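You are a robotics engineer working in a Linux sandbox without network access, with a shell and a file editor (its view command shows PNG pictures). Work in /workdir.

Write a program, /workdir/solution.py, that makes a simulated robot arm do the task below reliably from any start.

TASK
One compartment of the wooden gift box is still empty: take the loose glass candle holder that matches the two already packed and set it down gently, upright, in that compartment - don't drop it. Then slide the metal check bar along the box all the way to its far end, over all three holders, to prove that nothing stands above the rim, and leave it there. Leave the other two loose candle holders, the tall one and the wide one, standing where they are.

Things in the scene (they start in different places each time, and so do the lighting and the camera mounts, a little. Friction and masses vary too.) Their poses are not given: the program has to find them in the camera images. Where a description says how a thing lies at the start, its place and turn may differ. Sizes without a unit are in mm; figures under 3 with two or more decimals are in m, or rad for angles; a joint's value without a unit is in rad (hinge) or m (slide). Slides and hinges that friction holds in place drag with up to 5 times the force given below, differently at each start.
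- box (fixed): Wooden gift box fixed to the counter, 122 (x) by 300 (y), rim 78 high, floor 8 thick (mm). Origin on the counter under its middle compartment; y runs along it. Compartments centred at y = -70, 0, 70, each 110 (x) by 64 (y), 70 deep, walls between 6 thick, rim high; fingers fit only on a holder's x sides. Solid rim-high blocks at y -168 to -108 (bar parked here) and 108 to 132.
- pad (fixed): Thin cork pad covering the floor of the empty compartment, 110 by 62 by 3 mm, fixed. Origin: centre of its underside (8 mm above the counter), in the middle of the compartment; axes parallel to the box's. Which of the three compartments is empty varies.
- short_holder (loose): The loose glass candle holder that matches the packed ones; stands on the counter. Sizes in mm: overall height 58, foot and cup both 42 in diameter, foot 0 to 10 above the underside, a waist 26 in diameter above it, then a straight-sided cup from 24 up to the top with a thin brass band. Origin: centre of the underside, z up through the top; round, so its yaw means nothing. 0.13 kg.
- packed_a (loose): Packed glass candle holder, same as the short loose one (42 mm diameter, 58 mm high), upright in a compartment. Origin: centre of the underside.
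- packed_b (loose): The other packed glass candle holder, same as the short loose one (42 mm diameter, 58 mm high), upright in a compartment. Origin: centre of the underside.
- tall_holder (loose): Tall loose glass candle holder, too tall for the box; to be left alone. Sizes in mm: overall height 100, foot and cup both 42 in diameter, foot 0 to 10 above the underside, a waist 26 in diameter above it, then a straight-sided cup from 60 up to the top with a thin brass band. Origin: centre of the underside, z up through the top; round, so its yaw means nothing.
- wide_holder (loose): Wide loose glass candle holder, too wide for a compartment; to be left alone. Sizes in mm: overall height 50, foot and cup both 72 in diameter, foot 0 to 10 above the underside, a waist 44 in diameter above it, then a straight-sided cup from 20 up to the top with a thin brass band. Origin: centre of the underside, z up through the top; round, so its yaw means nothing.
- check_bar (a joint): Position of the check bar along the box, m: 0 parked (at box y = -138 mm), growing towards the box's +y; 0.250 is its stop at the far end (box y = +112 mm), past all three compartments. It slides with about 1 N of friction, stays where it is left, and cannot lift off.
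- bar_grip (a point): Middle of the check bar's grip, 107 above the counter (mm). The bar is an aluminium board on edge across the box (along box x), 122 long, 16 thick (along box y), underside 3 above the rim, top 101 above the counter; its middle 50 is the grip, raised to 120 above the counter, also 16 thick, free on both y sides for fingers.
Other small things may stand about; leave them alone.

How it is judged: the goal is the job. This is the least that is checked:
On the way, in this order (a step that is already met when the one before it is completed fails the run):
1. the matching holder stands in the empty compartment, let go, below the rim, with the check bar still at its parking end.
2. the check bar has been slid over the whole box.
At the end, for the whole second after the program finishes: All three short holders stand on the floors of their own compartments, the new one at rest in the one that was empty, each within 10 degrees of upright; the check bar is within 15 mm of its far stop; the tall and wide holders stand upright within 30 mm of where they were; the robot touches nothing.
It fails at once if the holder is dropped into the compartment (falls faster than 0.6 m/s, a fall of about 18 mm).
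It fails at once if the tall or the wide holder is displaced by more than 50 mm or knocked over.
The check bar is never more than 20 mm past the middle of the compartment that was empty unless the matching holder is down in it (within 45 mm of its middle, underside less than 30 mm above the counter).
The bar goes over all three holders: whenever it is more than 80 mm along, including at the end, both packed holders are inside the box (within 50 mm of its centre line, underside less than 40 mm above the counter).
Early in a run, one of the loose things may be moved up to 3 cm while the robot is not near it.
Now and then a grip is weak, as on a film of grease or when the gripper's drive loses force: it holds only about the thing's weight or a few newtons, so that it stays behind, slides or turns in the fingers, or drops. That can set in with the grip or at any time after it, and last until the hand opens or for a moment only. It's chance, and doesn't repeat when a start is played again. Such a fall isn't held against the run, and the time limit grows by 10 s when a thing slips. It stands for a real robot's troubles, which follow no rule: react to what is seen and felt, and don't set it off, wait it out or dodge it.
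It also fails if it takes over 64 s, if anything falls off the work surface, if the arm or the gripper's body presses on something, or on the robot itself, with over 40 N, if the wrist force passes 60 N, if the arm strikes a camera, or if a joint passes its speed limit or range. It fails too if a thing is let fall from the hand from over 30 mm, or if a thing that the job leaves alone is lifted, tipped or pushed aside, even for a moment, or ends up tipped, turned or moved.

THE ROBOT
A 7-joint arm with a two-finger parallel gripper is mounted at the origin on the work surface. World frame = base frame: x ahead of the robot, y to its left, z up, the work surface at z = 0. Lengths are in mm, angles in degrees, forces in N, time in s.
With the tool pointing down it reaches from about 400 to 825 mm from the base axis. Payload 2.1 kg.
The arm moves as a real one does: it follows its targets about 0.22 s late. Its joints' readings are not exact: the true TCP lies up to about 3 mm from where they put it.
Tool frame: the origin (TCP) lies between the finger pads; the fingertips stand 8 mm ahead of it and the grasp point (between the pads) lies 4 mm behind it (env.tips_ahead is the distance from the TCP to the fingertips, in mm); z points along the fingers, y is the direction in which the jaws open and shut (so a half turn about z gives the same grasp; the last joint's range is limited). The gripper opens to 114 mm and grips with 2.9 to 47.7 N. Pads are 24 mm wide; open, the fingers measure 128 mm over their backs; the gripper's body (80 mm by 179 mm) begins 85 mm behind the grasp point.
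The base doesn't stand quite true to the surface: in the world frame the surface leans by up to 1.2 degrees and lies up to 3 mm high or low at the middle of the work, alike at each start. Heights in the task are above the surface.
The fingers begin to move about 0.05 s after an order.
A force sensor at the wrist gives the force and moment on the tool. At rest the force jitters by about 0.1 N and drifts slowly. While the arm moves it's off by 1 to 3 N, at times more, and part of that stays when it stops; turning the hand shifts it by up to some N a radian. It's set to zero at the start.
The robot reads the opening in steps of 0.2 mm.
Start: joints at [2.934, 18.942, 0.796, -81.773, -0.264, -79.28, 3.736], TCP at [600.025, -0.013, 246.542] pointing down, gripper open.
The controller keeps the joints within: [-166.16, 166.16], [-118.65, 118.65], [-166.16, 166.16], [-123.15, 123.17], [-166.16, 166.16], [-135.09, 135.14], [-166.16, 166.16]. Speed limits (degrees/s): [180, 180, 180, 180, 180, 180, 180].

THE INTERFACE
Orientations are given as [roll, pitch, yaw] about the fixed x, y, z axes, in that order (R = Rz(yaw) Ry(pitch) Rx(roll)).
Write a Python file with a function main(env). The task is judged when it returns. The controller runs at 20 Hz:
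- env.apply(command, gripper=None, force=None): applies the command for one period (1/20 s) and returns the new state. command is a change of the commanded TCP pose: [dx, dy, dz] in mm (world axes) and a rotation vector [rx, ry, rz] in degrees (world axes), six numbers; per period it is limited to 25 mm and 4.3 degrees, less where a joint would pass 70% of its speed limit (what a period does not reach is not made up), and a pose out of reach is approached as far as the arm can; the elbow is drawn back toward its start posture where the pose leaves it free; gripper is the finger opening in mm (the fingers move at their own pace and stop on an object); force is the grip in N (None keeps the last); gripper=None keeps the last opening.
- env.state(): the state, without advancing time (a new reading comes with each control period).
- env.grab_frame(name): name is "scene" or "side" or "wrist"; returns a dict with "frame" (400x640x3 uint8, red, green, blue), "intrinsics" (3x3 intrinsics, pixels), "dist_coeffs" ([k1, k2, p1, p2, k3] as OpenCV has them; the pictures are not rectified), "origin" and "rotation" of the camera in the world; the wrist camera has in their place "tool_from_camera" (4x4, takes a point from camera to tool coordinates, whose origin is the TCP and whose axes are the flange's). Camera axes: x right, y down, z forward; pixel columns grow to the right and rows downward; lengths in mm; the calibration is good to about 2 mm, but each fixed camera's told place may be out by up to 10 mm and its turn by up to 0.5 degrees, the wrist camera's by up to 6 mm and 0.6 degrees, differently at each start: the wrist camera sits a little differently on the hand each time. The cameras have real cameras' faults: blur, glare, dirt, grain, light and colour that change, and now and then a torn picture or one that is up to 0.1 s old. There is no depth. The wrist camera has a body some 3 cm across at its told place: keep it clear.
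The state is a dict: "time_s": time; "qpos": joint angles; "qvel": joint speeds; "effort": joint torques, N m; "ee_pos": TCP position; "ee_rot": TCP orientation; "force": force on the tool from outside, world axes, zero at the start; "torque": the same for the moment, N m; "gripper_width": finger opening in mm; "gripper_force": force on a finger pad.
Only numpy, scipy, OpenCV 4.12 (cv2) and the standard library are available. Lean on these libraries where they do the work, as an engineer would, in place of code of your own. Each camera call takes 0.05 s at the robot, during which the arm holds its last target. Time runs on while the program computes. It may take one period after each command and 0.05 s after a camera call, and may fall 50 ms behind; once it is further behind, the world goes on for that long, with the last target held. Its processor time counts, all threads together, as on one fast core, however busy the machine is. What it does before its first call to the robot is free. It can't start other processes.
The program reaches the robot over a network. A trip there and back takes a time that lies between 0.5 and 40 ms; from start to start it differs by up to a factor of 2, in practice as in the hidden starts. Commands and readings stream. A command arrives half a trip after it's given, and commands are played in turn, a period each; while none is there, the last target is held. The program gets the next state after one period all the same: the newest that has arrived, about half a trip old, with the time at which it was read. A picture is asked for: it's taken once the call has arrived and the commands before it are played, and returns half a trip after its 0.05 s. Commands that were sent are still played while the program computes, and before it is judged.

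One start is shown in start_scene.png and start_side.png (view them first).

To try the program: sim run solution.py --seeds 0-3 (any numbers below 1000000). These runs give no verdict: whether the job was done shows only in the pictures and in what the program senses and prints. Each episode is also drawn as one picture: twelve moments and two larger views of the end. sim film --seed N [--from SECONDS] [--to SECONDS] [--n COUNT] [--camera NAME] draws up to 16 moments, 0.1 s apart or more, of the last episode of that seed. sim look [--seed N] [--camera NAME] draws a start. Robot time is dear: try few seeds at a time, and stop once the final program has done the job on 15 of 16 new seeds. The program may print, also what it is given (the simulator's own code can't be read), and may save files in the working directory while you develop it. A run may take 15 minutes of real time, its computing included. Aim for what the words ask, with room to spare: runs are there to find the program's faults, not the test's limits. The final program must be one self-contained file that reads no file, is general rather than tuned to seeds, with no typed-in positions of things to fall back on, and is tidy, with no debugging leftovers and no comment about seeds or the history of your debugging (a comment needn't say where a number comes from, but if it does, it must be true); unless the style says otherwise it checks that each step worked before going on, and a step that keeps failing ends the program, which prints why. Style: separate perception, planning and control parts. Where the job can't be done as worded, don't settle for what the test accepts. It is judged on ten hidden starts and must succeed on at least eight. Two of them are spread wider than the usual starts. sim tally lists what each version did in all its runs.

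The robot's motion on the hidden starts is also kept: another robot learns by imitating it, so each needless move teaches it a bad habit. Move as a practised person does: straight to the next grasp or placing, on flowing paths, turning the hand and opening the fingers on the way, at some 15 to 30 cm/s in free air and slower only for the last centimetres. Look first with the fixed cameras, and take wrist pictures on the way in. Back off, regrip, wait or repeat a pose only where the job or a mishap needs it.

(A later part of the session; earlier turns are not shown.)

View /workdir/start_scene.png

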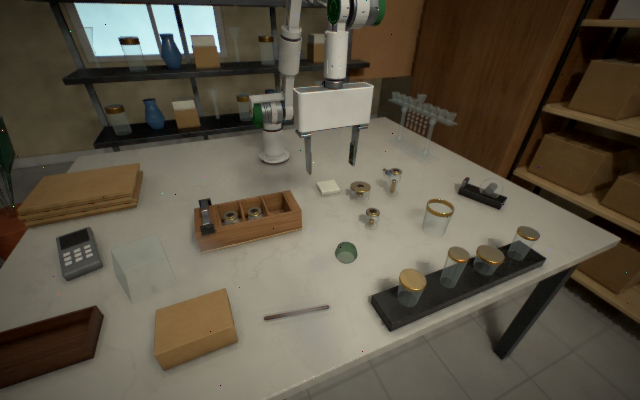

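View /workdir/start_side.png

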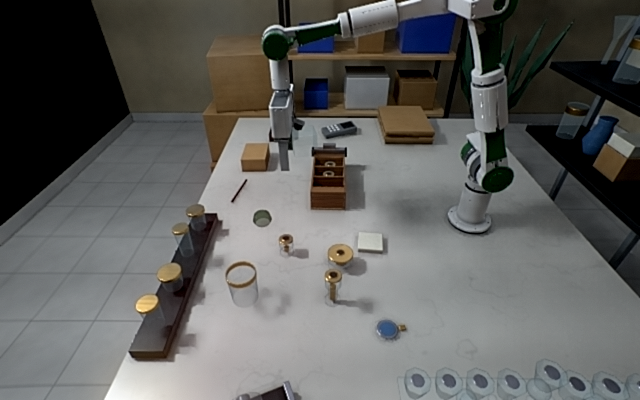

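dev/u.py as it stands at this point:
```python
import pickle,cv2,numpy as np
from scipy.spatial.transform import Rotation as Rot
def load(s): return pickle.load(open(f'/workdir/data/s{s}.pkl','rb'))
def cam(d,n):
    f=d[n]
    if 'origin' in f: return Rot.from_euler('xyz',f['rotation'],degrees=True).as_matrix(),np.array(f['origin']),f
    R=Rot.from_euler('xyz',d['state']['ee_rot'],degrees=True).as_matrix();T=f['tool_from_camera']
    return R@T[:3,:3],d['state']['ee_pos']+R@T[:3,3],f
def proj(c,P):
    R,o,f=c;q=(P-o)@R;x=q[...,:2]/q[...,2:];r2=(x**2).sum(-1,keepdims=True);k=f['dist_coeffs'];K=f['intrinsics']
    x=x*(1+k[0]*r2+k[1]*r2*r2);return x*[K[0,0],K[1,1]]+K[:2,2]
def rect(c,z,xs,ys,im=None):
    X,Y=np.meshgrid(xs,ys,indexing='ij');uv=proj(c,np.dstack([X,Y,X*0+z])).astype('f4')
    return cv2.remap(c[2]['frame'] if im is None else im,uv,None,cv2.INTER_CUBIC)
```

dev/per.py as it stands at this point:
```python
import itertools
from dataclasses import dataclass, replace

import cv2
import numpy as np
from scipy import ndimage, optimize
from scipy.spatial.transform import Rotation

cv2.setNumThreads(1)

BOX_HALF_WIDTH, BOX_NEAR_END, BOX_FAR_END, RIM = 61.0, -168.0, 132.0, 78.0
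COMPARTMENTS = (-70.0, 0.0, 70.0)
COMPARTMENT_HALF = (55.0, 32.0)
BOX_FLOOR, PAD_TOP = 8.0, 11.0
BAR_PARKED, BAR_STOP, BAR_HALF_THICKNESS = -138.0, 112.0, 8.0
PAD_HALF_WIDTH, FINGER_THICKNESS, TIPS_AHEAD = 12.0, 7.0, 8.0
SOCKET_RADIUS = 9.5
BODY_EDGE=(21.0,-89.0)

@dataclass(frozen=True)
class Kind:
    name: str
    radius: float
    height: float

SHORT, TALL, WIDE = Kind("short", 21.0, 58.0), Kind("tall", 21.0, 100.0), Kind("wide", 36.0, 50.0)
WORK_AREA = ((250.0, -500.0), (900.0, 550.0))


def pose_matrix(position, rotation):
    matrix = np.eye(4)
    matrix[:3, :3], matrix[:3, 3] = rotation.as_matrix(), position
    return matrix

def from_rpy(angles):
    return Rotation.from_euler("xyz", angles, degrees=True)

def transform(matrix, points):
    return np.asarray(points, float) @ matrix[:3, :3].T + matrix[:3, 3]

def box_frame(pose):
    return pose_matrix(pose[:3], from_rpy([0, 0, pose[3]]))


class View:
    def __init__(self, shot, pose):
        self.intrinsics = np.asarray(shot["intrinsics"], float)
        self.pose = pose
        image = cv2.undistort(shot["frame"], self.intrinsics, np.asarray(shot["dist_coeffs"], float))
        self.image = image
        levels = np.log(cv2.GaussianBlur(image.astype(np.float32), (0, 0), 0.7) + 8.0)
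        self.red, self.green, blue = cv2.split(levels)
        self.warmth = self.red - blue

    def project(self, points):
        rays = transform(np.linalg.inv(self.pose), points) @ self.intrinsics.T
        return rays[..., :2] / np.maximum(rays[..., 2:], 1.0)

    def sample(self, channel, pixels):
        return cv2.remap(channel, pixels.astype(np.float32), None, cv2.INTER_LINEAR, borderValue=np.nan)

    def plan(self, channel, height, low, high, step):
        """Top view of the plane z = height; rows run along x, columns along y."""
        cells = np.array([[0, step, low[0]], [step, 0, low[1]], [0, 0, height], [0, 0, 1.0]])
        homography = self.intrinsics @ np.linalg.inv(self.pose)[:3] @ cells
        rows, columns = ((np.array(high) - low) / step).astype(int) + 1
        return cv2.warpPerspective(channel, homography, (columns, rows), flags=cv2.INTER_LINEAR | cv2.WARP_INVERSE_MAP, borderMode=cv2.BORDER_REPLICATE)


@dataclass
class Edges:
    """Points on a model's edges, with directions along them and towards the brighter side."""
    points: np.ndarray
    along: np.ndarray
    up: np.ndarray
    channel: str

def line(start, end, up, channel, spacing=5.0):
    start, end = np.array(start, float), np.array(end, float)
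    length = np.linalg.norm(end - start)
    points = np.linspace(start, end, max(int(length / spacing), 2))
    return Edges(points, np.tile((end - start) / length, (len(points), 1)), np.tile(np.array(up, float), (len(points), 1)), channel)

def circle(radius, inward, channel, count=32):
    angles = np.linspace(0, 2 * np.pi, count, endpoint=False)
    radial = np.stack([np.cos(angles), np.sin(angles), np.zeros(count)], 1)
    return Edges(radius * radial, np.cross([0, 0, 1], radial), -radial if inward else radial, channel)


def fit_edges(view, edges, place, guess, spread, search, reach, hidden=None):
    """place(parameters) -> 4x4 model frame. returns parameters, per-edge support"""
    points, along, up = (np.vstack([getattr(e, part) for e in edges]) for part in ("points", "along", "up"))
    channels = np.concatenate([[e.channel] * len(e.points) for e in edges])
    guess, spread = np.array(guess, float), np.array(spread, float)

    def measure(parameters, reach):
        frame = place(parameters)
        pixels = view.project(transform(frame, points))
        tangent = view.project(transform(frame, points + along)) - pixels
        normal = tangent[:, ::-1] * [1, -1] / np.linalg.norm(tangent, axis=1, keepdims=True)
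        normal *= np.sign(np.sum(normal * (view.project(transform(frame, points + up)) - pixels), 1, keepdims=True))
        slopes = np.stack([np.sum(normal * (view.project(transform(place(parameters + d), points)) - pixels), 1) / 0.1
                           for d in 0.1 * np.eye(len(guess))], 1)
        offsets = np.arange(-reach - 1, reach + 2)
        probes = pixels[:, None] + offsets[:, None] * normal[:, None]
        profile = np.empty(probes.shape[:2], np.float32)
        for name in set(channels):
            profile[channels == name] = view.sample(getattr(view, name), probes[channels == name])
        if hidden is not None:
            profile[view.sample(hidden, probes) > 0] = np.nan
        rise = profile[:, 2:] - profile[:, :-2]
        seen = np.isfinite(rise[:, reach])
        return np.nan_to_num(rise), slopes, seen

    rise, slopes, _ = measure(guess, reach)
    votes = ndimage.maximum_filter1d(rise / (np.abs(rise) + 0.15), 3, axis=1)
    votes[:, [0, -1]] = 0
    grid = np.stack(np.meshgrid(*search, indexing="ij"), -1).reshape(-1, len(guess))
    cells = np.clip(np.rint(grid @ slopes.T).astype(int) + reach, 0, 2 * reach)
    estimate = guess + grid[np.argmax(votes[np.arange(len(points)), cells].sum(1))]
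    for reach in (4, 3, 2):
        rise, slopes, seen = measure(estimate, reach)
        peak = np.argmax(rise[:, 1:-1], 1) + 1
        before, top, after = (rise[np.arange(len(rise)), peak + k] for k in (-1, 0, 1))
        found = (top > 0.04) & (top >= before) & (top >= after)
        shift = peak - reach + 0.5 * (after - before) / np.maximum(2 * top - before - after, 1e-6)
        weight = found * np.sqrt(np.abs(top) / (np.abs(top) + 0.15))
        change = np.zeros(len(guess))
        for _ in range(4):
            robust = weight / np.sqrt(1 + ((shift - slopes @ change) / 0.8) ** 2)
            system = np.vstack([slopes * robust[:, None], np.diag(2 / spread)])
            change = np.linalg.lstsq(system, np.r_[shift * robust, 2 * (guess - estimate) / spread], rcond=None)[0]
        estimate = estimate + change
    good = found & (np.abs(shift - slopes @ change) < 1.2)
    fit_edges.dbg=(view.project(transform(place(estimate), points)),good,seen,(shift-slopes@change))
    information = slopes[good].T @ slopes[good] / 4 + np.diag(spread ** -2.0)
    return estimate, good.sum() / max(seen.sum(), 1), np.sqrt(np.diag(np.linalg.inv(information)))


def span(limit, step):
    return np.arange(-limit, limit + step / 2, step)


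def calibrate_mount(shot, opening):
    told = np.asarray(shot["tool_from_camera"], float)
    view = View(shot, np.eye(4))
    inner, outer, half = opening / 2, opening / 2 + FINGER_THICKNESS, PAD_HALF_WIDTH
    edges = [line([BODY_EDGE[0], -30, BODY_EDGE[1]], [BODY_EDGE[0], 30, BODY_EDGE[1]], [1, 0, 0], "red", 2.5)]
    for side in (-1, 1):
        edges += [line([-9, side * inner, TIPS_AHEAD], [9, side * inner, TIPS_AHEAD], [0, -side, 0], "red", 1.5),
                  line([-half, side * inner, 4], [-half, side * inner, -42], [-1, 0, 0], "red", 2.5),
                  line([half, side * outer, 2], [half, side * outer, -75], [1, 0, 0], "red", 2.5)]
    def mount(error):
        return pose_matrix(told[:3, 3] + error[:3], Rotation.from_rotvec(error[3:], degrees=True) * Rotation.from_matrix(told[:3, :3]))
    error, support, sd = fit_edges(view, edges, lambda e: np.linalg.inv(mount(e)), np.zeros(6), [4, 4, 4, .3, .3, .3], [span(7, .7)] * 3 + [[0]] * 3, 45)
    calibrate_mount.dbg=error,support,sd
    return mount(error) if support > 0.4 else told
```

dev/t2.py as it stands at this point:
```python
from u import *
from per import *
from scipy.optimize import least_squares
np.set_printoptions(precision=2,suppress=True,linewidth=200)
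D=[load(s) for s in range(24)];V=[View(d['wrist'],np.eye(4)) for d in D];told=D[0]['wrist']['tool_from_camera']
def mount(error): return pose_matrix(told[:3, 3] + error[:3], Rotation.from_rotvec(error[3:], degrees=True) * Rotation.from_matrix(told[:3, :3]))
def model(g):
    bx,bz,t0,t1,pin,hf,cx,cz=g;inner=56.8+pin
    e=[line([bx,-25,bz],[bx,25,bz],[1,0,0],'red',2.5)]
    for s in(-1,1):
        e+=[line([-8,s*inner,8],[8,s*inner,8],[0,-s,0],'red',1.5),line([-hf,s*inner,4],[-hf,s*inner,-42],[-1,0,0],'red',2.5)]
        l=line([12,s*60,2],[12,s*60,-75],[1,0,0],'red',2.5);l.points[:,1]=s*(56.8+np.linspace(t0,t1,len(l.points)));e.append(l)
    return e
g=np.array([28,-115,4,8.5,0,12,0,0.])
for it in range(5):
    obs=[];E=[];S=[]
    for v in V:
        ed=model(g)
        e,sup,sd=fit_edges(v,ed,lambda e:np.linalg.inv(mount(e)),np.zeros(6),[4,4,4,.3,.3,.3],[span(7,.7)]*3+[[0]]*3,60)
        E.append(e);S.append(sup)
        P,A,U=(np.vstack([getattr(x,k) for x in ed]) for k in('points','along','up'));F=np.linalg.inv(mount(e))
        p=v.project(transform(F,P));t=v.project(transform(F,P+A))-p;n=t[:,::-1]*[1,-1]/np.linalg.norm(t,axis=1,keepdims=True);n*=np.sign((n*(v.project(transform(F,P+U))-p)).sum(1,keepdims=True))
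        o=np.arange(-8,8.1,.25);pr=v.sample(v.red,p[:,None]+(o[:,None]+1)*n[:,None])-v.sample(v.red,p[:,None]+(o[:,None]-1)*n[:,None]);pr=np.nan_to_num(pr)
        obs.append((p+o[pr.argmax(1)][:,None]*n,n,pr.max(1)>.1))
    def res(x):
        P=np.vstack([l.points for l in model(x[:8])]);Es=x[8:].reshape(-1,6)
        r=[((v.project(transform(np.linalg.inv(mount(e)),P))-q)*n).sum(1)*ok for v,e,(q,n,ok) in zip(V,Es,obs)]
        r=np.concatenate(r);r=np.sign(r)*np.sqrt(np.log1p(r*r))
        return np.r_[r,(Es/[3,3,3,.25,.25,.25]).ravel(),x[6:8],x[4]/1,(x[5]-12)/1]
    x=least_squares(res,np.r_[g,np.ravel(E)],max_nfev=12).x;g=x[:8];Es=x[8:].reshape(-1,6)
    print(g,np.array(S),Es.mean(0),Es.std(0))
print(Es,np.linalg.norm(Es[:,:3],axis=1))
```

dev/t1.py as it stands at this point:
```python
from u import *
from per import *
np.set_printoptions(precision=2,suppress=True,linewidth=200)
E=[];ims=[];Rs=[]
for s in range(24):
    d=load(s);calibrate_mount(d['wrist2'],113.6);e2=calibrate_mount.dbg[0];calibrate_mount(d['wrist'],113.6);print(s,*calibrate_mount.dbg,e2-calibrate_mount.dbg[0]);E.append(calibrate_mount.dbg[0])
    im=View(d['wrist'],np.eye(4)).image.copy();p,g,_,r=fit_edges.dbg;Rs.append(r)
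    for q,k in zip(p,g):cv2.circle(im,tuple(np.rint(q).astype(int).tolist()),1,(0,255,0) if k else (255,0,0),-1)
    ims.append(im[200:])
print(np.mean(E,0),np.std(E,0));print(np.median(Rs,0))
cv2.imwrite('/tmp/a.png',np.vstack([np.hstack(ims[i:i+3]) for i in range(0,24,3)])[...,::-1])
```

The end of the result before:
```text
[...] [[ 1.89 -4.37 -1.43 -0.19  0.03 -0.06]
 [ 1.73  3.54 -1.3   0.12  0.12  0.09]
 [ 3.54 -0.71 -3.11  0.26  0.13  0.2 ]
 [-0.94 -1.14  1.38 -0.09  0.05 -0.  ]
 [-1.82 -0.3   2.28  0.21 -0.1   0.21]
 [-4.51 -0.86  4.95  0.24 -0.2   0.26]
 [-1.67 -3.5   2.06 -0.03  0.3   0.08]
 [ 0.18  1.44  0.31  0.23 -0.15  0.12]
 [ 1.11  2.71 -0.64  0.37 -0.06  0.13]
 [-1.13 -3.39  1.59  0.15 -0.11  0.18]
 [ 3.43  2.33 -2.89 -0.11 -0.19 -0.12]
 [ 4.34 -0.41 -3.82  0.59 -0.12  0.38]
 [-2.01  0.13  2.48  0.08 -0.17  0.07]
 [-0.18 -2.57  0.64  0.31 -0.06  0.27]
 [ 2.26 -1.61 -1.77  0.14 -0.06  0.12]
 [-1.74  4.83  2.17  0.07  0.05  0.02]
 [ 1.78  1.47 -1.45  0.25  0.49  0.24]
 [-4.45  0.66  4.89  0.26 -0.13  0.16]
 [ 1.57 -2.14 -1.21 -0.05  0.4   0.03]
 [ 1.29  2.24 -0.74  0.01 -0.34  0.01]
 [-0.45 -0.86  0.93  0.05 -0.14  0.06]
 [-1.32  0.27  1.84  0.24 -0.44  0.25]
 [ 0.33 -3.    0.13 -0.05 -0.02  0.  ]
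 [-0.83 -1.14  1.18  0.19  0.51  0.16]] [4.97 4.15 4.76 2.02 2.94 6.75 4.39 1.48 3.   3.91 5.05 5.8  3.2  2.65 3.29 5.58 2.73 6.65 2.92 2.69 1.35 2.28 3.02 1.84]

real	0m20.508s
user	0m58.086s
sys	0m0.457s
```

```bash
cd /workdir/dev; python - <<'E'
s=open('per.py').read()
s=s.replace('''        image = cv2.undistort(shot["frame"], self.intrinsics, np.asarray(shot["dist_coeffs"], float))
''','''        maps = cv2.initUndistortRectifyMap(self.intrinsics, np.asarray(shot["dist_coeffs"], float), None,
                                           self.intrinsics, shot["frame"].shape[1::-1], cv2.CV_16SC2)
        image = cv2.remap(shot["frame"], *maps, cv2.INTER_LINEAR, borderMode=cv2.BORDER_REPLICATE)
''')
open('per.py','w').write(s)
E
sed -i 's/g=np.array(\[28,-115,4,8.5,0,12,0,0.\])/g=np.array([28,-114,5.5,9.5,0.5,12,0,0.])/' t2.py; OMP_NUM_THREADS=1 python t2.py
```

```text
[  25.37 -110.54    6.52   10.45    0.89   11.63   -0.     -0.  ] [0.7  0.73 0.72 0.81 0.68 0.75 0.66 0.4  0.81 0.68 0.85 0.65 0.93 0.78 0.79 0.71 0.98 0.72 0.57 0.74 0.68 0.8  0.57 0.63] [ 0.51 -0.16  0.49  0.18 -0.01  0.02] [2.52 2.47 3.02 0.28 0.14 0.2 ]
[  27.   -112.31    6.91   10.83    1.02   11.51    0.     -0.  ] [0.74 0.73 0.78 0.82 0.71 0.78 0.74 0.56 0.84 0.67 0.86 0.68 0.96 0.79 0.8  0.72 0.99 0.62 0.58 0.7  0.7  0.8  0.56 0.63] [ 0.62 -0.39  0.5   0.16  0.    0.04] [2.45 2.27 2.42 0.25 0.16 0.14]
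[  26.87 -112.14    6.96   10.81    1.01   11.5     0.     -0.  ] [0.73 0.74 0.77 0.83 0.72 0.77 0.74 0.55 0.83 0.7  0.86 0.66 0.95 0.79 0.79 0.74 0.99 0.6  0.59 0.76 0.71 0.82 0.56 0.65] [ 0.63 -0.37  0.5   0.16 -0.    0.03] [2.46 2.22 2.45 0.25 0.15 0.15]
[  26.94 -112.34    6.92   10.74    1.02   11.61    0.      0.  ] [0.71 0.76 0.78 0.83 0.72 0.76 0.75 0.55 0.83 0.7  0.85 0.66 0.95 0.8  0.81 0.73 0.99 0.6  0.58 0.72 0.71 0.82 0.56 0.66] [ 0.56 -0.37  0.48  0.16 -0.    0.04] [2.48 2.21 2.45 0.25 0.16 0.14]
[  27.19 -112.6     6.89   10.74    1.01   11.61   -0.     -0.  ] [0.72 0.76 0.75 0.66 0.72 0.76 0.74 0.56 0.83 0.68 0.85 0.65 0.95 0.79 0.79 0.74 0.99 0.58 0.6  0.73 0.71 0.82 0.55 0.67] [ 0.56 -0.36  0.48  0.16 -0.    0.04] [2.47 2.25 2.43 0.25 0.16 0.15]
[[ 2.11 -3.86  1.39 -0.35  0.12  0.31]
 [ 2.5   3.74 -0.41  0.13 -0.05  0.18]
 [ 4.45 -0.49 -1.95  0.48 -0.03 -0.02]
 [-0.63 -0.96  1.25 -0.18  0.12  0.17]
 [-1.5  -0.71 -4.8   0.18  0.03  0.07]
 [-3.94 -1.5  -2.88  0.35 -0.12 -0.14]
 [-1.29 -3.26  4.13 -0.12  0.3   0.28]
 [-0.5   0.89 -0.71  0.07  0.29  0.08]
 [ 1.66  2.03  0.12  0.44 -0.1  -0.28]
 [-0.89 -3.62  2.23  0.17 -0.03  0.06]
 [ 3.56  2.88 -3.86 -0.22 -0.04  0.23]
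 [ 4.91 -1.02 -3.03  0.77 -0.14 -0.12]
 [-1.79  0.15  2.78  0.07 -0.08  0.09]
 [ 0.78 -2.75  1.98  0.43 -0.29  0.04]
 [ 2.93 -1.86 -0.84  0.14 -0.2   0.02]
 [-1.37  4.85  2.33  0.1   0.08  0.01]
 [ 2.94  1.06  1.63  0.38  0.13 -0.04]
 [-4.98 -0.64  4.44  0.12  0.23 -0.2 ]
 [ 2.36 -1.77  2.96  0.07  0.22  0.04]
 [ 1.72  2.26 -0.3   0.09 -0.23 -0.18]
 [-0.48 -0.82  1.11 -0.01  0.03  0.19]
 [-1.68 -0.29  0.43  0.3  -0.08 -0.02]
 [ 0.93 -2.86  0.17 -0.07 -0.06  0.06]
 [ 1.58 -0.17  3.29  0.46 -0.17  0.13]] [4.61 4.52 4.88 1.69 5.08 5.11 5.41 1.24 2.62 4.35 5.99 5.86 3.31 3.48 3.57 5.56 3.52 6.7  4.18 2.86 1.46 1.76 3.01 3.66]
```

```bash
cd /workdir/dev; python - <<'E'
s=open('per.py').read()
s=s.replace('BODY_EDGE=(21.0,-89.0)','BODY_EDGE=(27.2,-112.6)')
s=s.replace('''    inner, outer, half = opening / 2, opening / 2 + FINGER_THICKNESS, PAD_HALF_WIDTH
''','''    inner, half = opening / 2 + 1.0, PAD_HALF_WIDTH
''').replace('line([half, side * outer, 2], [half, side * outer, -75]','line([half, side * (inner + 5.9), 2], [half, side * (inner + 9.7), -75]').replace('line([-half, side * inner, 4], [-half, side * inner, -42]','line([0.4 - half, side * inner, 4], [0.4 - half, side * inner, -42]')
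s+='''

def box_edges(eye):
    """The box's outline and the rim edges that hide its inside, as seen from eye (box coordinates)."""
    w, near, far = BOX_HALF_WIDTH, BOX_NEAR_END, BOX_FAR_END
    edges = []
    for side in (-1, 1):
        z = 0.0 if side * eye[0] > w else RIM
        edges.append(line([side * w, near + 50, z], [side * w, far, z], [-side, 0, 0], "warmth"))
    z = 0.0 if eye[1] > far else RIM
    edges.append(line([-w, far, z], [w, far, z], [0, -1, 0], "warmth", 3))
    if eye[1] < near + 20 or abs(eye[0]) > 2 * w:
        z = 0.0 if eye[1] < near else RIM
        edges.append(line([-w, near, z], [w, near, z], [0, 1, 0], "warmth"))
    hx, hy = COMPARTMENT_HALF
    for middle in COMPARTMENTS:
        for side in (-1, 1):
            if side * (eye[1] - middle) > hy - 15:
                y = middle + side * hy
                edges.append(line([-hx, y, RIM], [hx, y, RIM], [0, side, 0], "red", 4))
            if side * eye[0] > hx - 15:
                edges.append(line([side * hx, middle - hy, RIM], [side * hx, middle + hy, RIM], [side, 0, 0], "red"))
    return edges


def fit_box(view, guess, limit, turn, rise, hidden=None):
    eye = transform(np.linalg.inv(box_frame(guess)), view.pose[:3, 3])
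    scale = view.intrinsics[0, 0] / np.linalg.norm(eye - [0, 0, RIM])
    step = max(limit / 10, 1.0)
    search = [span(limit, step), span(limit, step), span(rise, 4.0) if rise >= 4 else [0], span(turn, max(turn / 4, .5))]
    return fit_edges(view, box_edges(eye), box_frame, guess, [limit, limit, rise, turn], search, int(scale * (1.5 * limit + 3 * turn + rise)) + 4, hidden)


def rough_box(views):
    low, high = np.array(WORK_AREA)
    step = 4.0
    solid = []
    for view in views:
        counter = np.median(view.plan(view.warmth, 0, low, high, step))
        wood = np.clip((view.warmth - counter - 0.15) / 0.3, 0, 1)
        solid += [view.plan(wood, z, low, high, step) for z in (15, 60)]
    footprint = np.min(solid, axis=0) + np.mean(solid, axis=0)
    footprint = np.pad(footprint, 50)
    x, y = np.meshgrid(*[step * np.arange(-50, 51)] * 2, indexing="ij")
    half_length, middle = (BOX_FAR_END - BOX_NEAR_END) / 2, (BOX_FAR_END + BOX_NEAR_END) / 2
    found = []
    for yaw in np.arange(-90, 90, 4.0):
        c, s = np.cos(np.radians(yaw)), np.sin(np.radians(yaw))
        outside = np.maximum(np.abs(c * x + s * y) - BOX_HALF_WIDTH, np.abs(c * y - s * x) - half_length)
        inner, border = outside < 0, (outside >= 0) & (outside < 30)
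        match = cv2.matchTemplate(footprint, (inner / inner.sum() - border / border.sum()).astype(np.float32), cv2.TM_CCORR)
        _, score, _, cell = cv2.minMaxLoc(match)
        found.append((score, yaw, low + step * np.array(cell[::-1])))
    score, yaw, centre = max(found, key=lambda f: f[0])
    poses = []
    for turn in (yaw, yaw - 180 * np.copysign(1, yaw)):
        poses.append(np.r_[centre - middle * np.array([-np.sin(np.radians(turn)), np.cos(np.radians(turn))]), 0, turn])
    return poses, score


def circle_votes(plan, radius, step):
    """At each cell: how well the plan brightens outwards all round a circle there, from -1 to 1."""
    size = int(radius / step) + 3
    x, y = np.meshgrid(*[step * np.arange(-size, size + 1)] * 2, indexing="ij")
    distance = np.hypot(x, y) + 1e-6
    band = np.exp(-0.5 * ((distance - radius) / step) ** 2)
    band /= band.sum() * distance
    gx, gy = (cv2.Sobel(plan, cv2.CV_32F, *order) / (8 * step) for order in ((0, 1), (1, 0)))
    strength = np.hypot(gx, gy) + 0.015
    return cv2.filter2D(gx / strength, -1, band * x) + cv2.filter2D(gy / strength, -1, band * y)


def top_votes(view, kind, low, high, step=2.0, surface=0.0, outline="warmth"):
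    socket, disc = (view.plan(channel, kind.height + surface, low, high, step) for channel in (view.red, getattr(view, outline)))
    inner, outer = circle_votes(socket, SOCKET_RADIUS, step), -circle_votes(disc, kind.radius, step)
    return (inner + outer + np.minimum(inner, outer)) / 3


def peaks(votes, low, step, least, count):
    cells = np.argwhere((votes == ndimage.maximum_filter(votes, int(20 / step))) & (votes > least))
    ranked = sorted(((votes[tuple(c)], low + step * c) for c in cells), key=lambda p: -p[0])
    return ranked[:count]
'''
open('per.py','w').write(s)
E
cat > t3.py <<'E'
from u import *
from per import *
import time
np.set_printoptions(precision=2,suppress=True,linewidth=200)
ims=[]
for s in range(24):
    d=load(s);t=time.process_time()
    V=[View(d[n],pose_matrix(d[n]['origin'],from_rpy(d[n]['rotation']))) for n in('scene','side')]
    W=View(d['wrist'],pose_matrix(d['state']['ee_pos'],from_rpy(d['state']['ee_rot']))@calibrate_mount(d['wrist'],113.6))
    poses,sc=rough_box(V);print(s,poses[0],sc,time.process_time()-t)
    row=[]
    for v in V+[W]:
        r2=fit_box(v,poses[1],20,4,6 if v is W else 1)
        r=fit_box(v,poses[0],20,4,6 if v is W else 1);
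        im=v.image.copy();p,g,_,_=fit_edges.dbg
        b=r[0]
        vv=[]
        for y in COMPARTMENTS:
            c=transform(box_frame(b),[0,y,0])[:2];vv.append(top_votes(v,SHORT,c-60,c+60,surface=8+b[2],outline='green')[15:-15,23:-23].max())
        print('   ',*r,'%.2f'%r2[1],np.array(vv))
        if v is not W:
            c=v.project(b[:3]).astype(int);o=c-[80,70];im=cv2.resize(im[o[1]:o[1]+100,o[0]:o[0]+160],None,fx=4,fy=4,interpolation=cv2.INTER_CUBIC);p=(p-o+.5)*4-.5
        for q,k in zip(p,g):cv2.circle(im,tuple(np.rint(q).astype(int).tolist()),1,(0,255,0) if k else (255,0,0),-1)
        row.append(im)
    ims.append(np.hstack(row))
    low,high=np.array(WORK_AREA)
    if s<8:
     for k in(SHORT,TALL,WIDE):
      for v in V: print('      ',k.name,' '.join('%.2f(%d,%d)'%(a,*b) for a,b in peaks(top_votes(v,k,low,high),low,2,.2,6)))
cv2.imwrite('/tmp/a.png',np.vstack([ims[i] for i in (0,4,7,9,20)])[...,::-1])
E
OMP_NUM_THREADS=1 python t3.py
```

View /tmp/a.png

```text
0 [ 449.13 -158.27    0.    -10.  ] 1.1029698848724365 0.10139650899999997
    [ 433.59 -155.45    0.29  -11.83] 0.8683274021352313 [1.54 0.59 0.93 0.6 ] 0.68 [0.71 0.25 0.75]
    [ 451.36 -158.61   -0.17  -11.46] 0.6298932384341637 [0.86 1.84 0.98 0.65] 0.59 [0.72 0.2  0.7 ]
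    [ 452.66 -157.81   -3.1   -12.29] 0.6370106761565836 [0.51 0.33 0.72 0.2 ] 0.45 [0.28 0.16 0.78]
       short 0.52(348,222) 0.49(654,116) 0.45(524,330) 0.39(716,464) 0.38(484,368) 0.34(734,388)
       short 0.64(426,138) 0.59(662,122) 0.47(422,-82) 0.45(456,-320) 0.43(496,-198) 0.41(512,-98)
       tall 0.57(410,186) 0.51(690,88) 0.44(572,284) 0.40(536,320) 0.37(750,408) 0.37(278,244)
       tall 0.64(430,186) 0.58(650,170) 0.46(426,-20) 0.45(456,-244) 0.42(888,-206) 0.41(510,-38)
       wide 0.40(332,230) 0.40(480,370) 0.39(338,-238) 0.35(354,-198) 0.32(454,-56) 0.32(386,-44)
       wide 0.70(492,366) 0.41(426,124) 0.38(664,108) 0.38(388,-254) 0.36(512,-130) 0.36(416,-108)
1 [ 777.37 -338.01    0.      2.  ] 0.7545039057731628 0.08846213400000003
    [ 767.57 -346.28    0.02    1.04] 0.12811387900355872 [1.39 0.83 0.99 0.87] 0.08 [0.04 0.08 0.09]
    [ 757.24 -345.06   -0.01    2.64] 0.2597864768683274 [1.32 3.65 0.99 1.06] 0.25 [0.04 0.09 0.08]
    [ 798.85 -350.26    1.08    0.53] 0.22448979591836735 [1.64 4.94 5.85 2.93] 0.30 [0.01 0.   0.02]
       short 0.57(598,-158) 0.54(556,412) 0.51(420,278) 0.46(610,-226) 0.42(656,406) 0.41(630,392)
       short 0.66(546,422) 0.61(470,194) 0.60(554,-186) 0.57(568,-258) 0.52(606,-338) 0.50(540,-112)
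       tall 0.59(644,-168) 0.55(482,232) 0.53(604,354) 0.43(654,-232) 0.39(698,348) 0.39(674,336)
       tall 0.65(540,452) 0.61(472,238) 0.57(550,-120) 0.56(562,-188) 0.52(598,-262) 0.48(534,-50)
       wide 0.65(626,252) 0.35(880,504) 0.35(406,292) 0.32(542,430) 0.29(634,-230) 0.27(600,-44)
       wide 0.66(616,260) 0.40(604,-354) 0.39(472,182) 0.39(544,-128) 0.38(566,-286) 0.37(554,-212)
2 [489.13 -18.27   0.   -10.  ] 1.331066608428955 0.08447872200000006
    [469.38 -21.6   -0.43 -10.83] 0.7295373665480427 [1.56 0.68 0.93 0.69] 0.46 [0.13 0.72 0.73]
    [491.84 -18.14  -0.01  -9.89] 0.5480427046263345 [0.77 1.79 0.99 0.58] 0.69 [0.12 0.69 0.75]
    [476.17 -29.81  -2.   -10.33] 0.8385826771653543 [0.43 0.22 0.69 0.18] 0.70 [0.17 0.77 0.77]
       short 0.59(418,250) 0.57(504,456) 0.47(468,-106) 0.45(436,80) 0.42(616,228) 0.41(612,404)
       short 0.68(518,466) 0.45(526,-108) 0.42(538,-36) 0.41(550,36) 0.38(482,-178) 0.38(538,-58)
       tall 0.60(478,212) 0.57(558,400) 0.47(522,-116) 0.45(494,54) 0.42(624,222) 0.40(656,350)
       tall 0.67(514,492) 0.44(522,-50) 0.43(534,20) 0.41(546,88) 0.39(580,312) 0.38(482,-114)
       wide 0.57(574,262) 0.41(420,92) 0.38(450,-16) 0.36(402,260) 0.35(414,16) 0.34(458,58)
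       wide 0.67(586,272) 0.38(490,164) 0.38(500,30) 0.37(520,456) 0.37(542,-38) 0.37(554,34)
3 [ 577.37 -202.01    0.      2.  ] 1.3001751899719238 0.08531230300000003
    [ 576.06 -200.25   -0.64    1.71] 0.7244094488188977 [1.21 0.55 0.92 0.54] 0.45 [0.09 0.72 0.68]
    [ 574.42 -225.17   -0.05    0.67] 0.708171206225681 [0.92 2.04 0.98 0.65] 0.61 [0.09 0.66 0.61]
    [ 578.18 -203.58   -0.73    2.17] 0.8984375 [0.25 0.38 0.73 0.15] 0.65 [0.17 0.73 0.74]
       short 0.57(378,268) 0.56(478,428) 0.50(572,-262) 0.48(536,-114) 0.46(590,216) 0.46(536,-184)
       short 0.70(532,348) 0.67(370,276) 0.56(626,-234) 0.50(622,-158) 0.43(536,-314) 0.42(592,-450)
       tall 0.58(532,372) 0.55(442,226) 0.52(620,-260) 0.48(584,-124) 0.47(636,178) 0.41(322,220)
       tall 0.70(528,384) 0.65(376,316) 0.53(616,-164) 0.50(612,-92) 0.44(532,-238) 0.42(600,-312)
       wide 0.50(588,218) 0.45(568,-254) 0.44(512,-102) 0.36(556,-124) 0.36(514,-174) 0.35(464,440)
       wide 0.64(584,220) 0.40(580,-176) 0.38(368,266) 0.37(624,-176) 0.36(534,338) 0.35(592,-34)
4 [ 533.13 -158.27    0.    -10.  ] 0.7328510880470276 0.08652390300000001
    [ 518.61 -159.01    0.26  -10.63] 0.9145907473309609 [1.29 0.52 0.92 0.5 ] 0.65 [0.63 0.7  0.17]
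    [ 535.87 -157.83   -0.05  -10.07] 0.6619217081850534 [0.78 1.84 0.99 0.6 ] 0.60 [0.73 0.78 0.1 ]
    [ 537.12 -160.27    1.01   -9.96] 0.5758754863813229 [0.38 0.5  1.22 0.2 ] 0.43 [0.76 0.76 0.15]
       short 0.57(512,102) 0.52(466,410) 0.44(688,486) 0.42(580,222) 0.40(616,190) 0.38(864,490)
       short 0.72(526,104) 0.65(536,324) 0.51(480,-260) 0.49(574,-202) 0.48(564,-248) 0.47(724,-470)
       tall 0.57(562,76) 0.52(522,358) 0.44(626,186) 0.41(724,428) 0.37(326,204) 0.35(888,432)
       tall 0.69(524,150) 0.67(534,358) 0.50(480,-192) 0.50(570,-138) 0.48(560,-182) 0.47(710,-390)
       wide 0.49(578,222) 0.38(452,426) 0.36(484,-228) 0.32(494,112) 0.31(460,-46) 0.28(444,-172)
       wide 0.68(588,224) 0.44(588,-126) 0.43(520,-116) 0.42(578,-222) 0.42(488,-200) 0.40(538,314)
5 [535.88   9.9    0.    -6.  ] 1.2160214185714722 0.08379315299999979
    [523.64   7.03  -0.22  -6.09] 0.7188612099644128 [1.45 0.76 0.94 0.63] 0.48 [0.74 0.22 0.74]
    [524.58  -0.96  -0.12  -6.09] 0.5160142348754448 [0.8  1.6  0.98 0.63] 0.44 [0.73 0.15 0.71]
    [529.39   7.46  -2.46  -5.45] 0.6535433070866141 [0.37 0.23 0.67 0.18] 0.45 [0.8  0.27 0.81]
       short 0.67(664,190) 0.55(366,286) 0.50(706,410) 0.48(582,276) 0.42(470,78) 0.40(446,-78)
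       short 0.63(428,206) 0.59(664,196) 0.42(488,80) 0.40(572,-82) 0.39(474,-70) 0.36(538,322)
       tall 0.68(702,154) 0.59(428,242) 0.46(742,356) 0.45(626,234) 0.43(526,50) 0.43(504,-92)
       tall 0.64(430,250) 0.57(652,238) 0.40(486,124) 0.39(564,-22) 0.38(534,360) 0.36(472,-12)
       wide 0.56(538,318) 0.41(512,22) 0.40(490,-54) 0.38(348,292) 0.36(458,48) 0.35(446,-26)
       wide 0.68(540,322) 0.36(428,192) 0.34(668,184) 0.33(570,-104) 0.31(492,-98) 0.29(574,-82)
6 [ 769.65 -338.53    0.     14.  ] 0.722258448600769 0.08549090299999973
    [ 794.44 -314.27   -0.06   14.29] 0.1016260162601626 [2.11 2.91 1.   2.04] 0.13 [0.1  0.09 0.16]
    [ 759.   -340.72   -0.     12.68] 0.2850678733031674 [1.65 4.15 1.   1.06] 0.27 [0.06 0.08 0.07]
    [ 790.66 -333.03   -0.19   12.28] 0.3333333333333333 [2.75 4.73 5.85 1.8 ] 0.00 [0.   0.05 0.12]
       short 0.55(484,306) 0.55(486,418) 0.40(682,420) 0.38(872,486) 0.36(710,432) 0.33(378,-98)
       short 0.64(486,312) 0.64(398,-216) 0.63(540,336) 0.57(402,-144) 0.50(390,-286) 0.47(490,-146)
       tall 0.57(536,366) 0.54(536,262) 0.38(724,370) 0.36(434,-178) 0.35(438,-110) 0.34(592,144)
       tall 0.64(536,372) 0.63(486,348) 0.62(404,-148) 0.59(406,-80) 0.47(490,-84) 0.47(486,-154)
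       wide 0.58(544,180) 0.38(472,436) 0.35(360,-292) 0.31(376,-96) 0.30(474,322) 0.30(372,-244)
       wide 0.60(544,184) 0.42(396,-164) 0.37(490,-196) 0.36(424,-170) 0.35(392,-242) 0.35(490,-252)
7 [ 503.88 -174.1     0.     -6.  ] 1.0072848796844482 0.08036686100000034
    [ 483.55 -166.98   -0.19   -7.36] 0.9750889679715302 [1.37 0.51 0.9  0.51] 0.72 [0.05 0.68 0.67]
    [ 493.26 -180.12   -0.18   -6.75] 0.6868327402135231 [0.9  1.79 0.98 0.73] 0.64 [0.16 0.75 0.75]
    [ 495.34 -174.92    0.12   -6.63] 0.7631578947368421 [0.42 0.35 0.89 0.16] 0.50 [0.28 0.41 0.42]
       short 0.52(470,140) 0.44(684,404) 0.44(404,440) 0.43(582,234) 0.39(668,388) 0.38(740,348)
       short 0.66(472,344) 0.61(480,138) 0.60(544,-196) 0.59(552,-128) 0.56(536,-268) 0.47(446,-260)
       tall 0.53(528,106) 0.45(466,380) 0.45(628,194) 0.43(724,348) 0.37(774,294) 0.36(708,334)
       tall 0.67(472,378) 0.61(480,184) 0.58(548,-66) 0.57(540,-132) 0.53(532,-198) 0.47(446,-192)
       wide 0.43(578,234) 0.40(430,-56) 0.34(454,150) 0.32(398,-256) 0.31(388,456) 0.28(420,-132)
       wide 0.64(586,236) 0.39(552,-144) 0.38(474,334) 0.37(548,-224) 0.37(482,126) 0.36(536,-296)
8 [ 532.12 -182.1     0.      6.  ] 1.1212489604949951 0.08193596100000011
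    [ 548.56 -180.02   -0.5     6.44] 0.6761565836298933 [1.34 0.52 0.94 0.56] 0.49 [0.11 0.77 0.75]
    [ 535.93 -206.68    0.08    7.87] 0.6926070038910506 [0.92 1.84 0.99 0.68] 0.52 [0.19 0.76 0.68]
    [ 542.41 -180.25    1.26    7.42] 0.8249027237354085 [0.33 0.36 0.82 0.16] 0.56 [0.11 0.79 0.49]
9 [ 460.12 -250.1     0.      6.  ] 1.2065684795379639 0.08203799200000006
    [ 447.46 -258.28   -0.45    6.88] 0.7795275590551181 [1.52 0.54 0.91 0.59] 0.55 [0.71 0.15 0.7 ]
    [ 470.24 -236.14   -0.07    7.26] 0.498220640569395 [1.23 2.25 0.99 0.9 ] 0.51 [0.56 0.14 0.54]
    [ 458.72 -263.26   -0.98    7.09] 0.6680497925311203 [0.54 0.62 0.98 0.24] 0.54 [0.46 0.08 0.12]
10 [635.88 -62.1    0.    -6.  ] 0.8961411118507385 0.08132341100000007
    [637.86 -59.88  -0.33  -8.89] 0.8932384341637011 [1.05 0.53 0.89 0.45] 0.58 [0.19 0.78 0.59]
    [638.53 -62.05  -0.18  -8.11] 0.6868327402135231 [0.8  1.61 0.98 0.6 ] 0.54 [0.17 0.76 0.72]
    [642.79 -69.26  -1.54  -8.54] 0.9896907216494846 [0.19 0.2  0.71 0.13] 0.59 [0.24 0.78 0.8 ]
11 [ 581.13 -106.27    0.    -10.  ] 1.0726796388626099 0.08085248099999998
    [ 564.49 -108.93   -0.34  -11.97] 0.7864768683274022 [1.21 0.52 0.91 0.52] 0.59 [0.8  0.81 0.23]
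    [ 586.31 -121.33   -0.1   -11.02] 0.608540925266904 [0.83 1.73 0.99 0.63] 0.68 [0.73 0.76 0.05]
    [ 575.78 -104.82   -0.7   -11.7 ] 0.7354085603112841 [0.3  0.22 0.83 0.17] 0.53 [0.82 0.81 0.16]
12 [623.88 -38.1    0.    -6.  ] 0.6572661399841309 0.08636260299999954
    [623.67 -20.92  -0.12  -8.04] 0.38434163701067614 [1.43 0.81 0.99 0.84] 0.71 [0.72 0.13 0.11]
    [628.68 -27.62  -0.04  -6.78] 0.42704626334519574 [1.05 1.92 1.   0.95] 0.55 [0.79 0.06 0.17]
    [619.42 -21.27  -3.57  -7.95] 0.6653696498054474 [0.23 0.23 1.05 0.19] 0.90 [0.82 0.18 0.12]
13 [ 575.88 -102.1     0.     -6.  ] 1.2277586460113525 0.0878405140000007
    [ 565.51 -103.93   -0.45   -6.54] 0.7283464566929134 [1.28 0.62 0.92 0.57] 0.47 [0.76 0.1  0.78]
    [ 566.46 -119.84   -0.13   -5.08] 0.6761565836298933 [0.86 1.69 0.98 0.67] 0.62 [0.77 0.28 0.74]
    [ 574.94 -108.01   -1.33   -5.89] 0.7120622568093385 [0.33 0.21 0.84 0.17] 0.49 [0.79 0.19 0.79]
14 [578.87 -10.27   0.    10.  ] 1.268880844116211 0.083270132
    [566.19 -12.9   -0.41   9.13] 0.7330960854092526 [1.28 0.77 0.93 0.58] 0.68 [0.2  0.68 0.67]
    [580.63 -26.73  -0.02   9.76] 0.7198443579766537 [0.78 1.52 0.98 0.54] 0.65 [0.36 0.82 0.81]
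    [575.45 -16.98  -1.44   9.22] 0.9130434782608695 [0.3  0.26 0.81 0.15] 0.66 [0.08 0.75 0.71]
15 [ 753.65 -334.53    0.     14.  ] 0.5744147896766663 0.08203335100000064
    [ 774.87 -337.31   -0.03   13.23] 0.043010752688172046 [1.93 1.83 1.   1.4 ] 0.06 [0.13 0.11 0.24]
    [ 748.25 -332.81   -0.02   13.97] 0.248868778280543 [1.92 4.29 0.99 1.33] 0.13 [0.03 0.05 0.07]
    [ 777.04 -322.96   -0.6    12.11] 0.1694915254237288 [2.67 4.39 5.87 2.37] 0.08 [0.   0.04 0.03]
16 [614.63 -86.01   0.    -2.  ] 1.013404369354248 0.08518764299999937
    [611.   -85.39  -0.69  -4.02] 0.7366548042704626 [1.19 0.58 0.94 0.52] 0.57 [0.68 0.7  0.15]
    [ 615.26 -112.58    0.04   -3.63] 0.6797153024911032 [0.79 1.67 0.99 0.58] 0.58 [0.77 0.81 0.02]
    [605.18 -91.61  -0.48  -3.6 ] 0.9182879377431906 [0.22 0.19 0.7  0.14] 0.58 [0.7  0.81 0.17]
17 [ 522.63 -142.01    0.     -2.  ] 1.1165521144866943 0.08998205400000003
    [ 521.01 -141.19   -0.45   -3.19] 0.8861209964412812 [1.32 0.52 0.91 0.54] 0.67 [0.76 0.78 0.19]
    [ 515.16 -165.8    -0.04   -4.89] 0.6498054474708171 [0.84 1.86 0.98 0.59] 0.42 [0.72 0.72 0.09]
    [ 520.62 -141.92   -3.27   -3.53] 0.56 [0.38 0.33 0.71 0.21] 0.53 [0.8  0.24 0.2 ]
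18 [ 789.65 -338.53    0.     14.  ] 0.6587827205657959 0.08224339100000044
    [ 779.72 -355.9     0.02   12.8 ] 0.06299212598425197 [1.77 1.23 0.99 1.71] 0.07 [0.03 0.02 0.04]
    [ 788.37 -333.92   -0.05   17.  ] 0.22171945701357465 [2.07 4.77 1.   1.21] 0.12 [0.04 0.02 0.02]
    [ 814.31 -348.47    1.07   12.89] 0.125 [5.59 6.43 5.83 3.65] 0.22 [0.   0.   0.06]
19 [ 429.13 -194.27    0.    -10.  ] 1.1333163976669312 0.08365716200000062
    [ 398.98 -192.97   -0.02  -10.1 ] 0.8188976377952756 [1.72 0.63 0.93 0.68] 0.57 [0.67 0.69 0.16]
    [ 422.19 -204.41   -0.07  -12.72] 0.6334519572953736 [0.93 1.83 0.99 0.67] 0.50 [0.63 0.7  0.02]
    [ 414.76 -195.69    0.44  -11.3 ] 0.53515625 [0.76 0.58 1.31 0.23] 0.25 [0.24 0.15 0.12]
20 [ 473.37 -110.01    0.      2.  ] 1.304114580154419 0.0828682409999999
    [ 458.9  -111.79   -0.3     0.28] 0.7402135231316725 [1.5  0.61 0.94 0.66] 0.50 [0.08 0.72 0.72]
    [ 476.28 -125.11   -0.06    0.56] 0.7239819004524887 [0.96 1.71 0.99 0.66] 0.60 [0.27 0.8  0.75]
    [ 462.86 -111.04   -0.75    0.73] 0.7722419928825622 [0.41 0.24 0.64 0.17] 0.37 [0.26 0.8  0.81]
21 [ 429.13 -222.27    0.    -10.  ] 0.4618719816207886 0.08156032199999963
    [ 419.95 -213.64    0.18  -10.34] 0.8937007874015748 [1.49 0.59 0.92 0.59] 0.61 [0.2  0.53 0.53]
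    [ 418.68 -211.65   -0.26  -10.75] 0.6903914590747331 [0.87 1.91 0.98 0.72] 0.51 [0.17 0.72 0.64]
    [ 432.9  -216.75   -2.78  -10.42] 0.5719844357976653 [0.8  0.56 1.47 0.22] 0.50 [0.31 0.18 0.36]
22 [ 489.37 -122.01    0.      2.  ] 1.2483770847320557 0.08193300100000034
    [ 484.21 -120.49   -0.46    3.18] 0.797153024911032 [1.51 0.58 0.92 0.63] 0.57 [0.71 0.2  0.71]
    [ 485.33 -137.48   -0.13    3.85] 0.6742081447963801 [0.98 1.76 0.99 0.73] 0.63 [0.76 0.12 0.76]
    [ 494.35 -127.15   -4.05    3.82] 0.7295373665480427 [0.4  0.25 0.62 0.18] 0.48 [0.66 0.22 0.73]
23 [505.13 -42.27   0.   -10.  ] 1.2899856567382812 0.08201789100000045
    [491.17 -39.14  -0.56 -10.15] 0.7686832740213523 [1.62 0.66 0.91 0.68] 0.60 [0.61 0.6  0.15]
    [489.14 -50.98  -0.02  -9.58] 0.4697508896797153 [1.07 1.74 0.99 0.75] 0.50 [0.78 0.79 0.14]
    [495.81 -44.96  -0.41 -10.12] 0.8228346456692913 [0.37 0.21 0.6  0.17] 0.55 [0.46 0.71 0.17]
```

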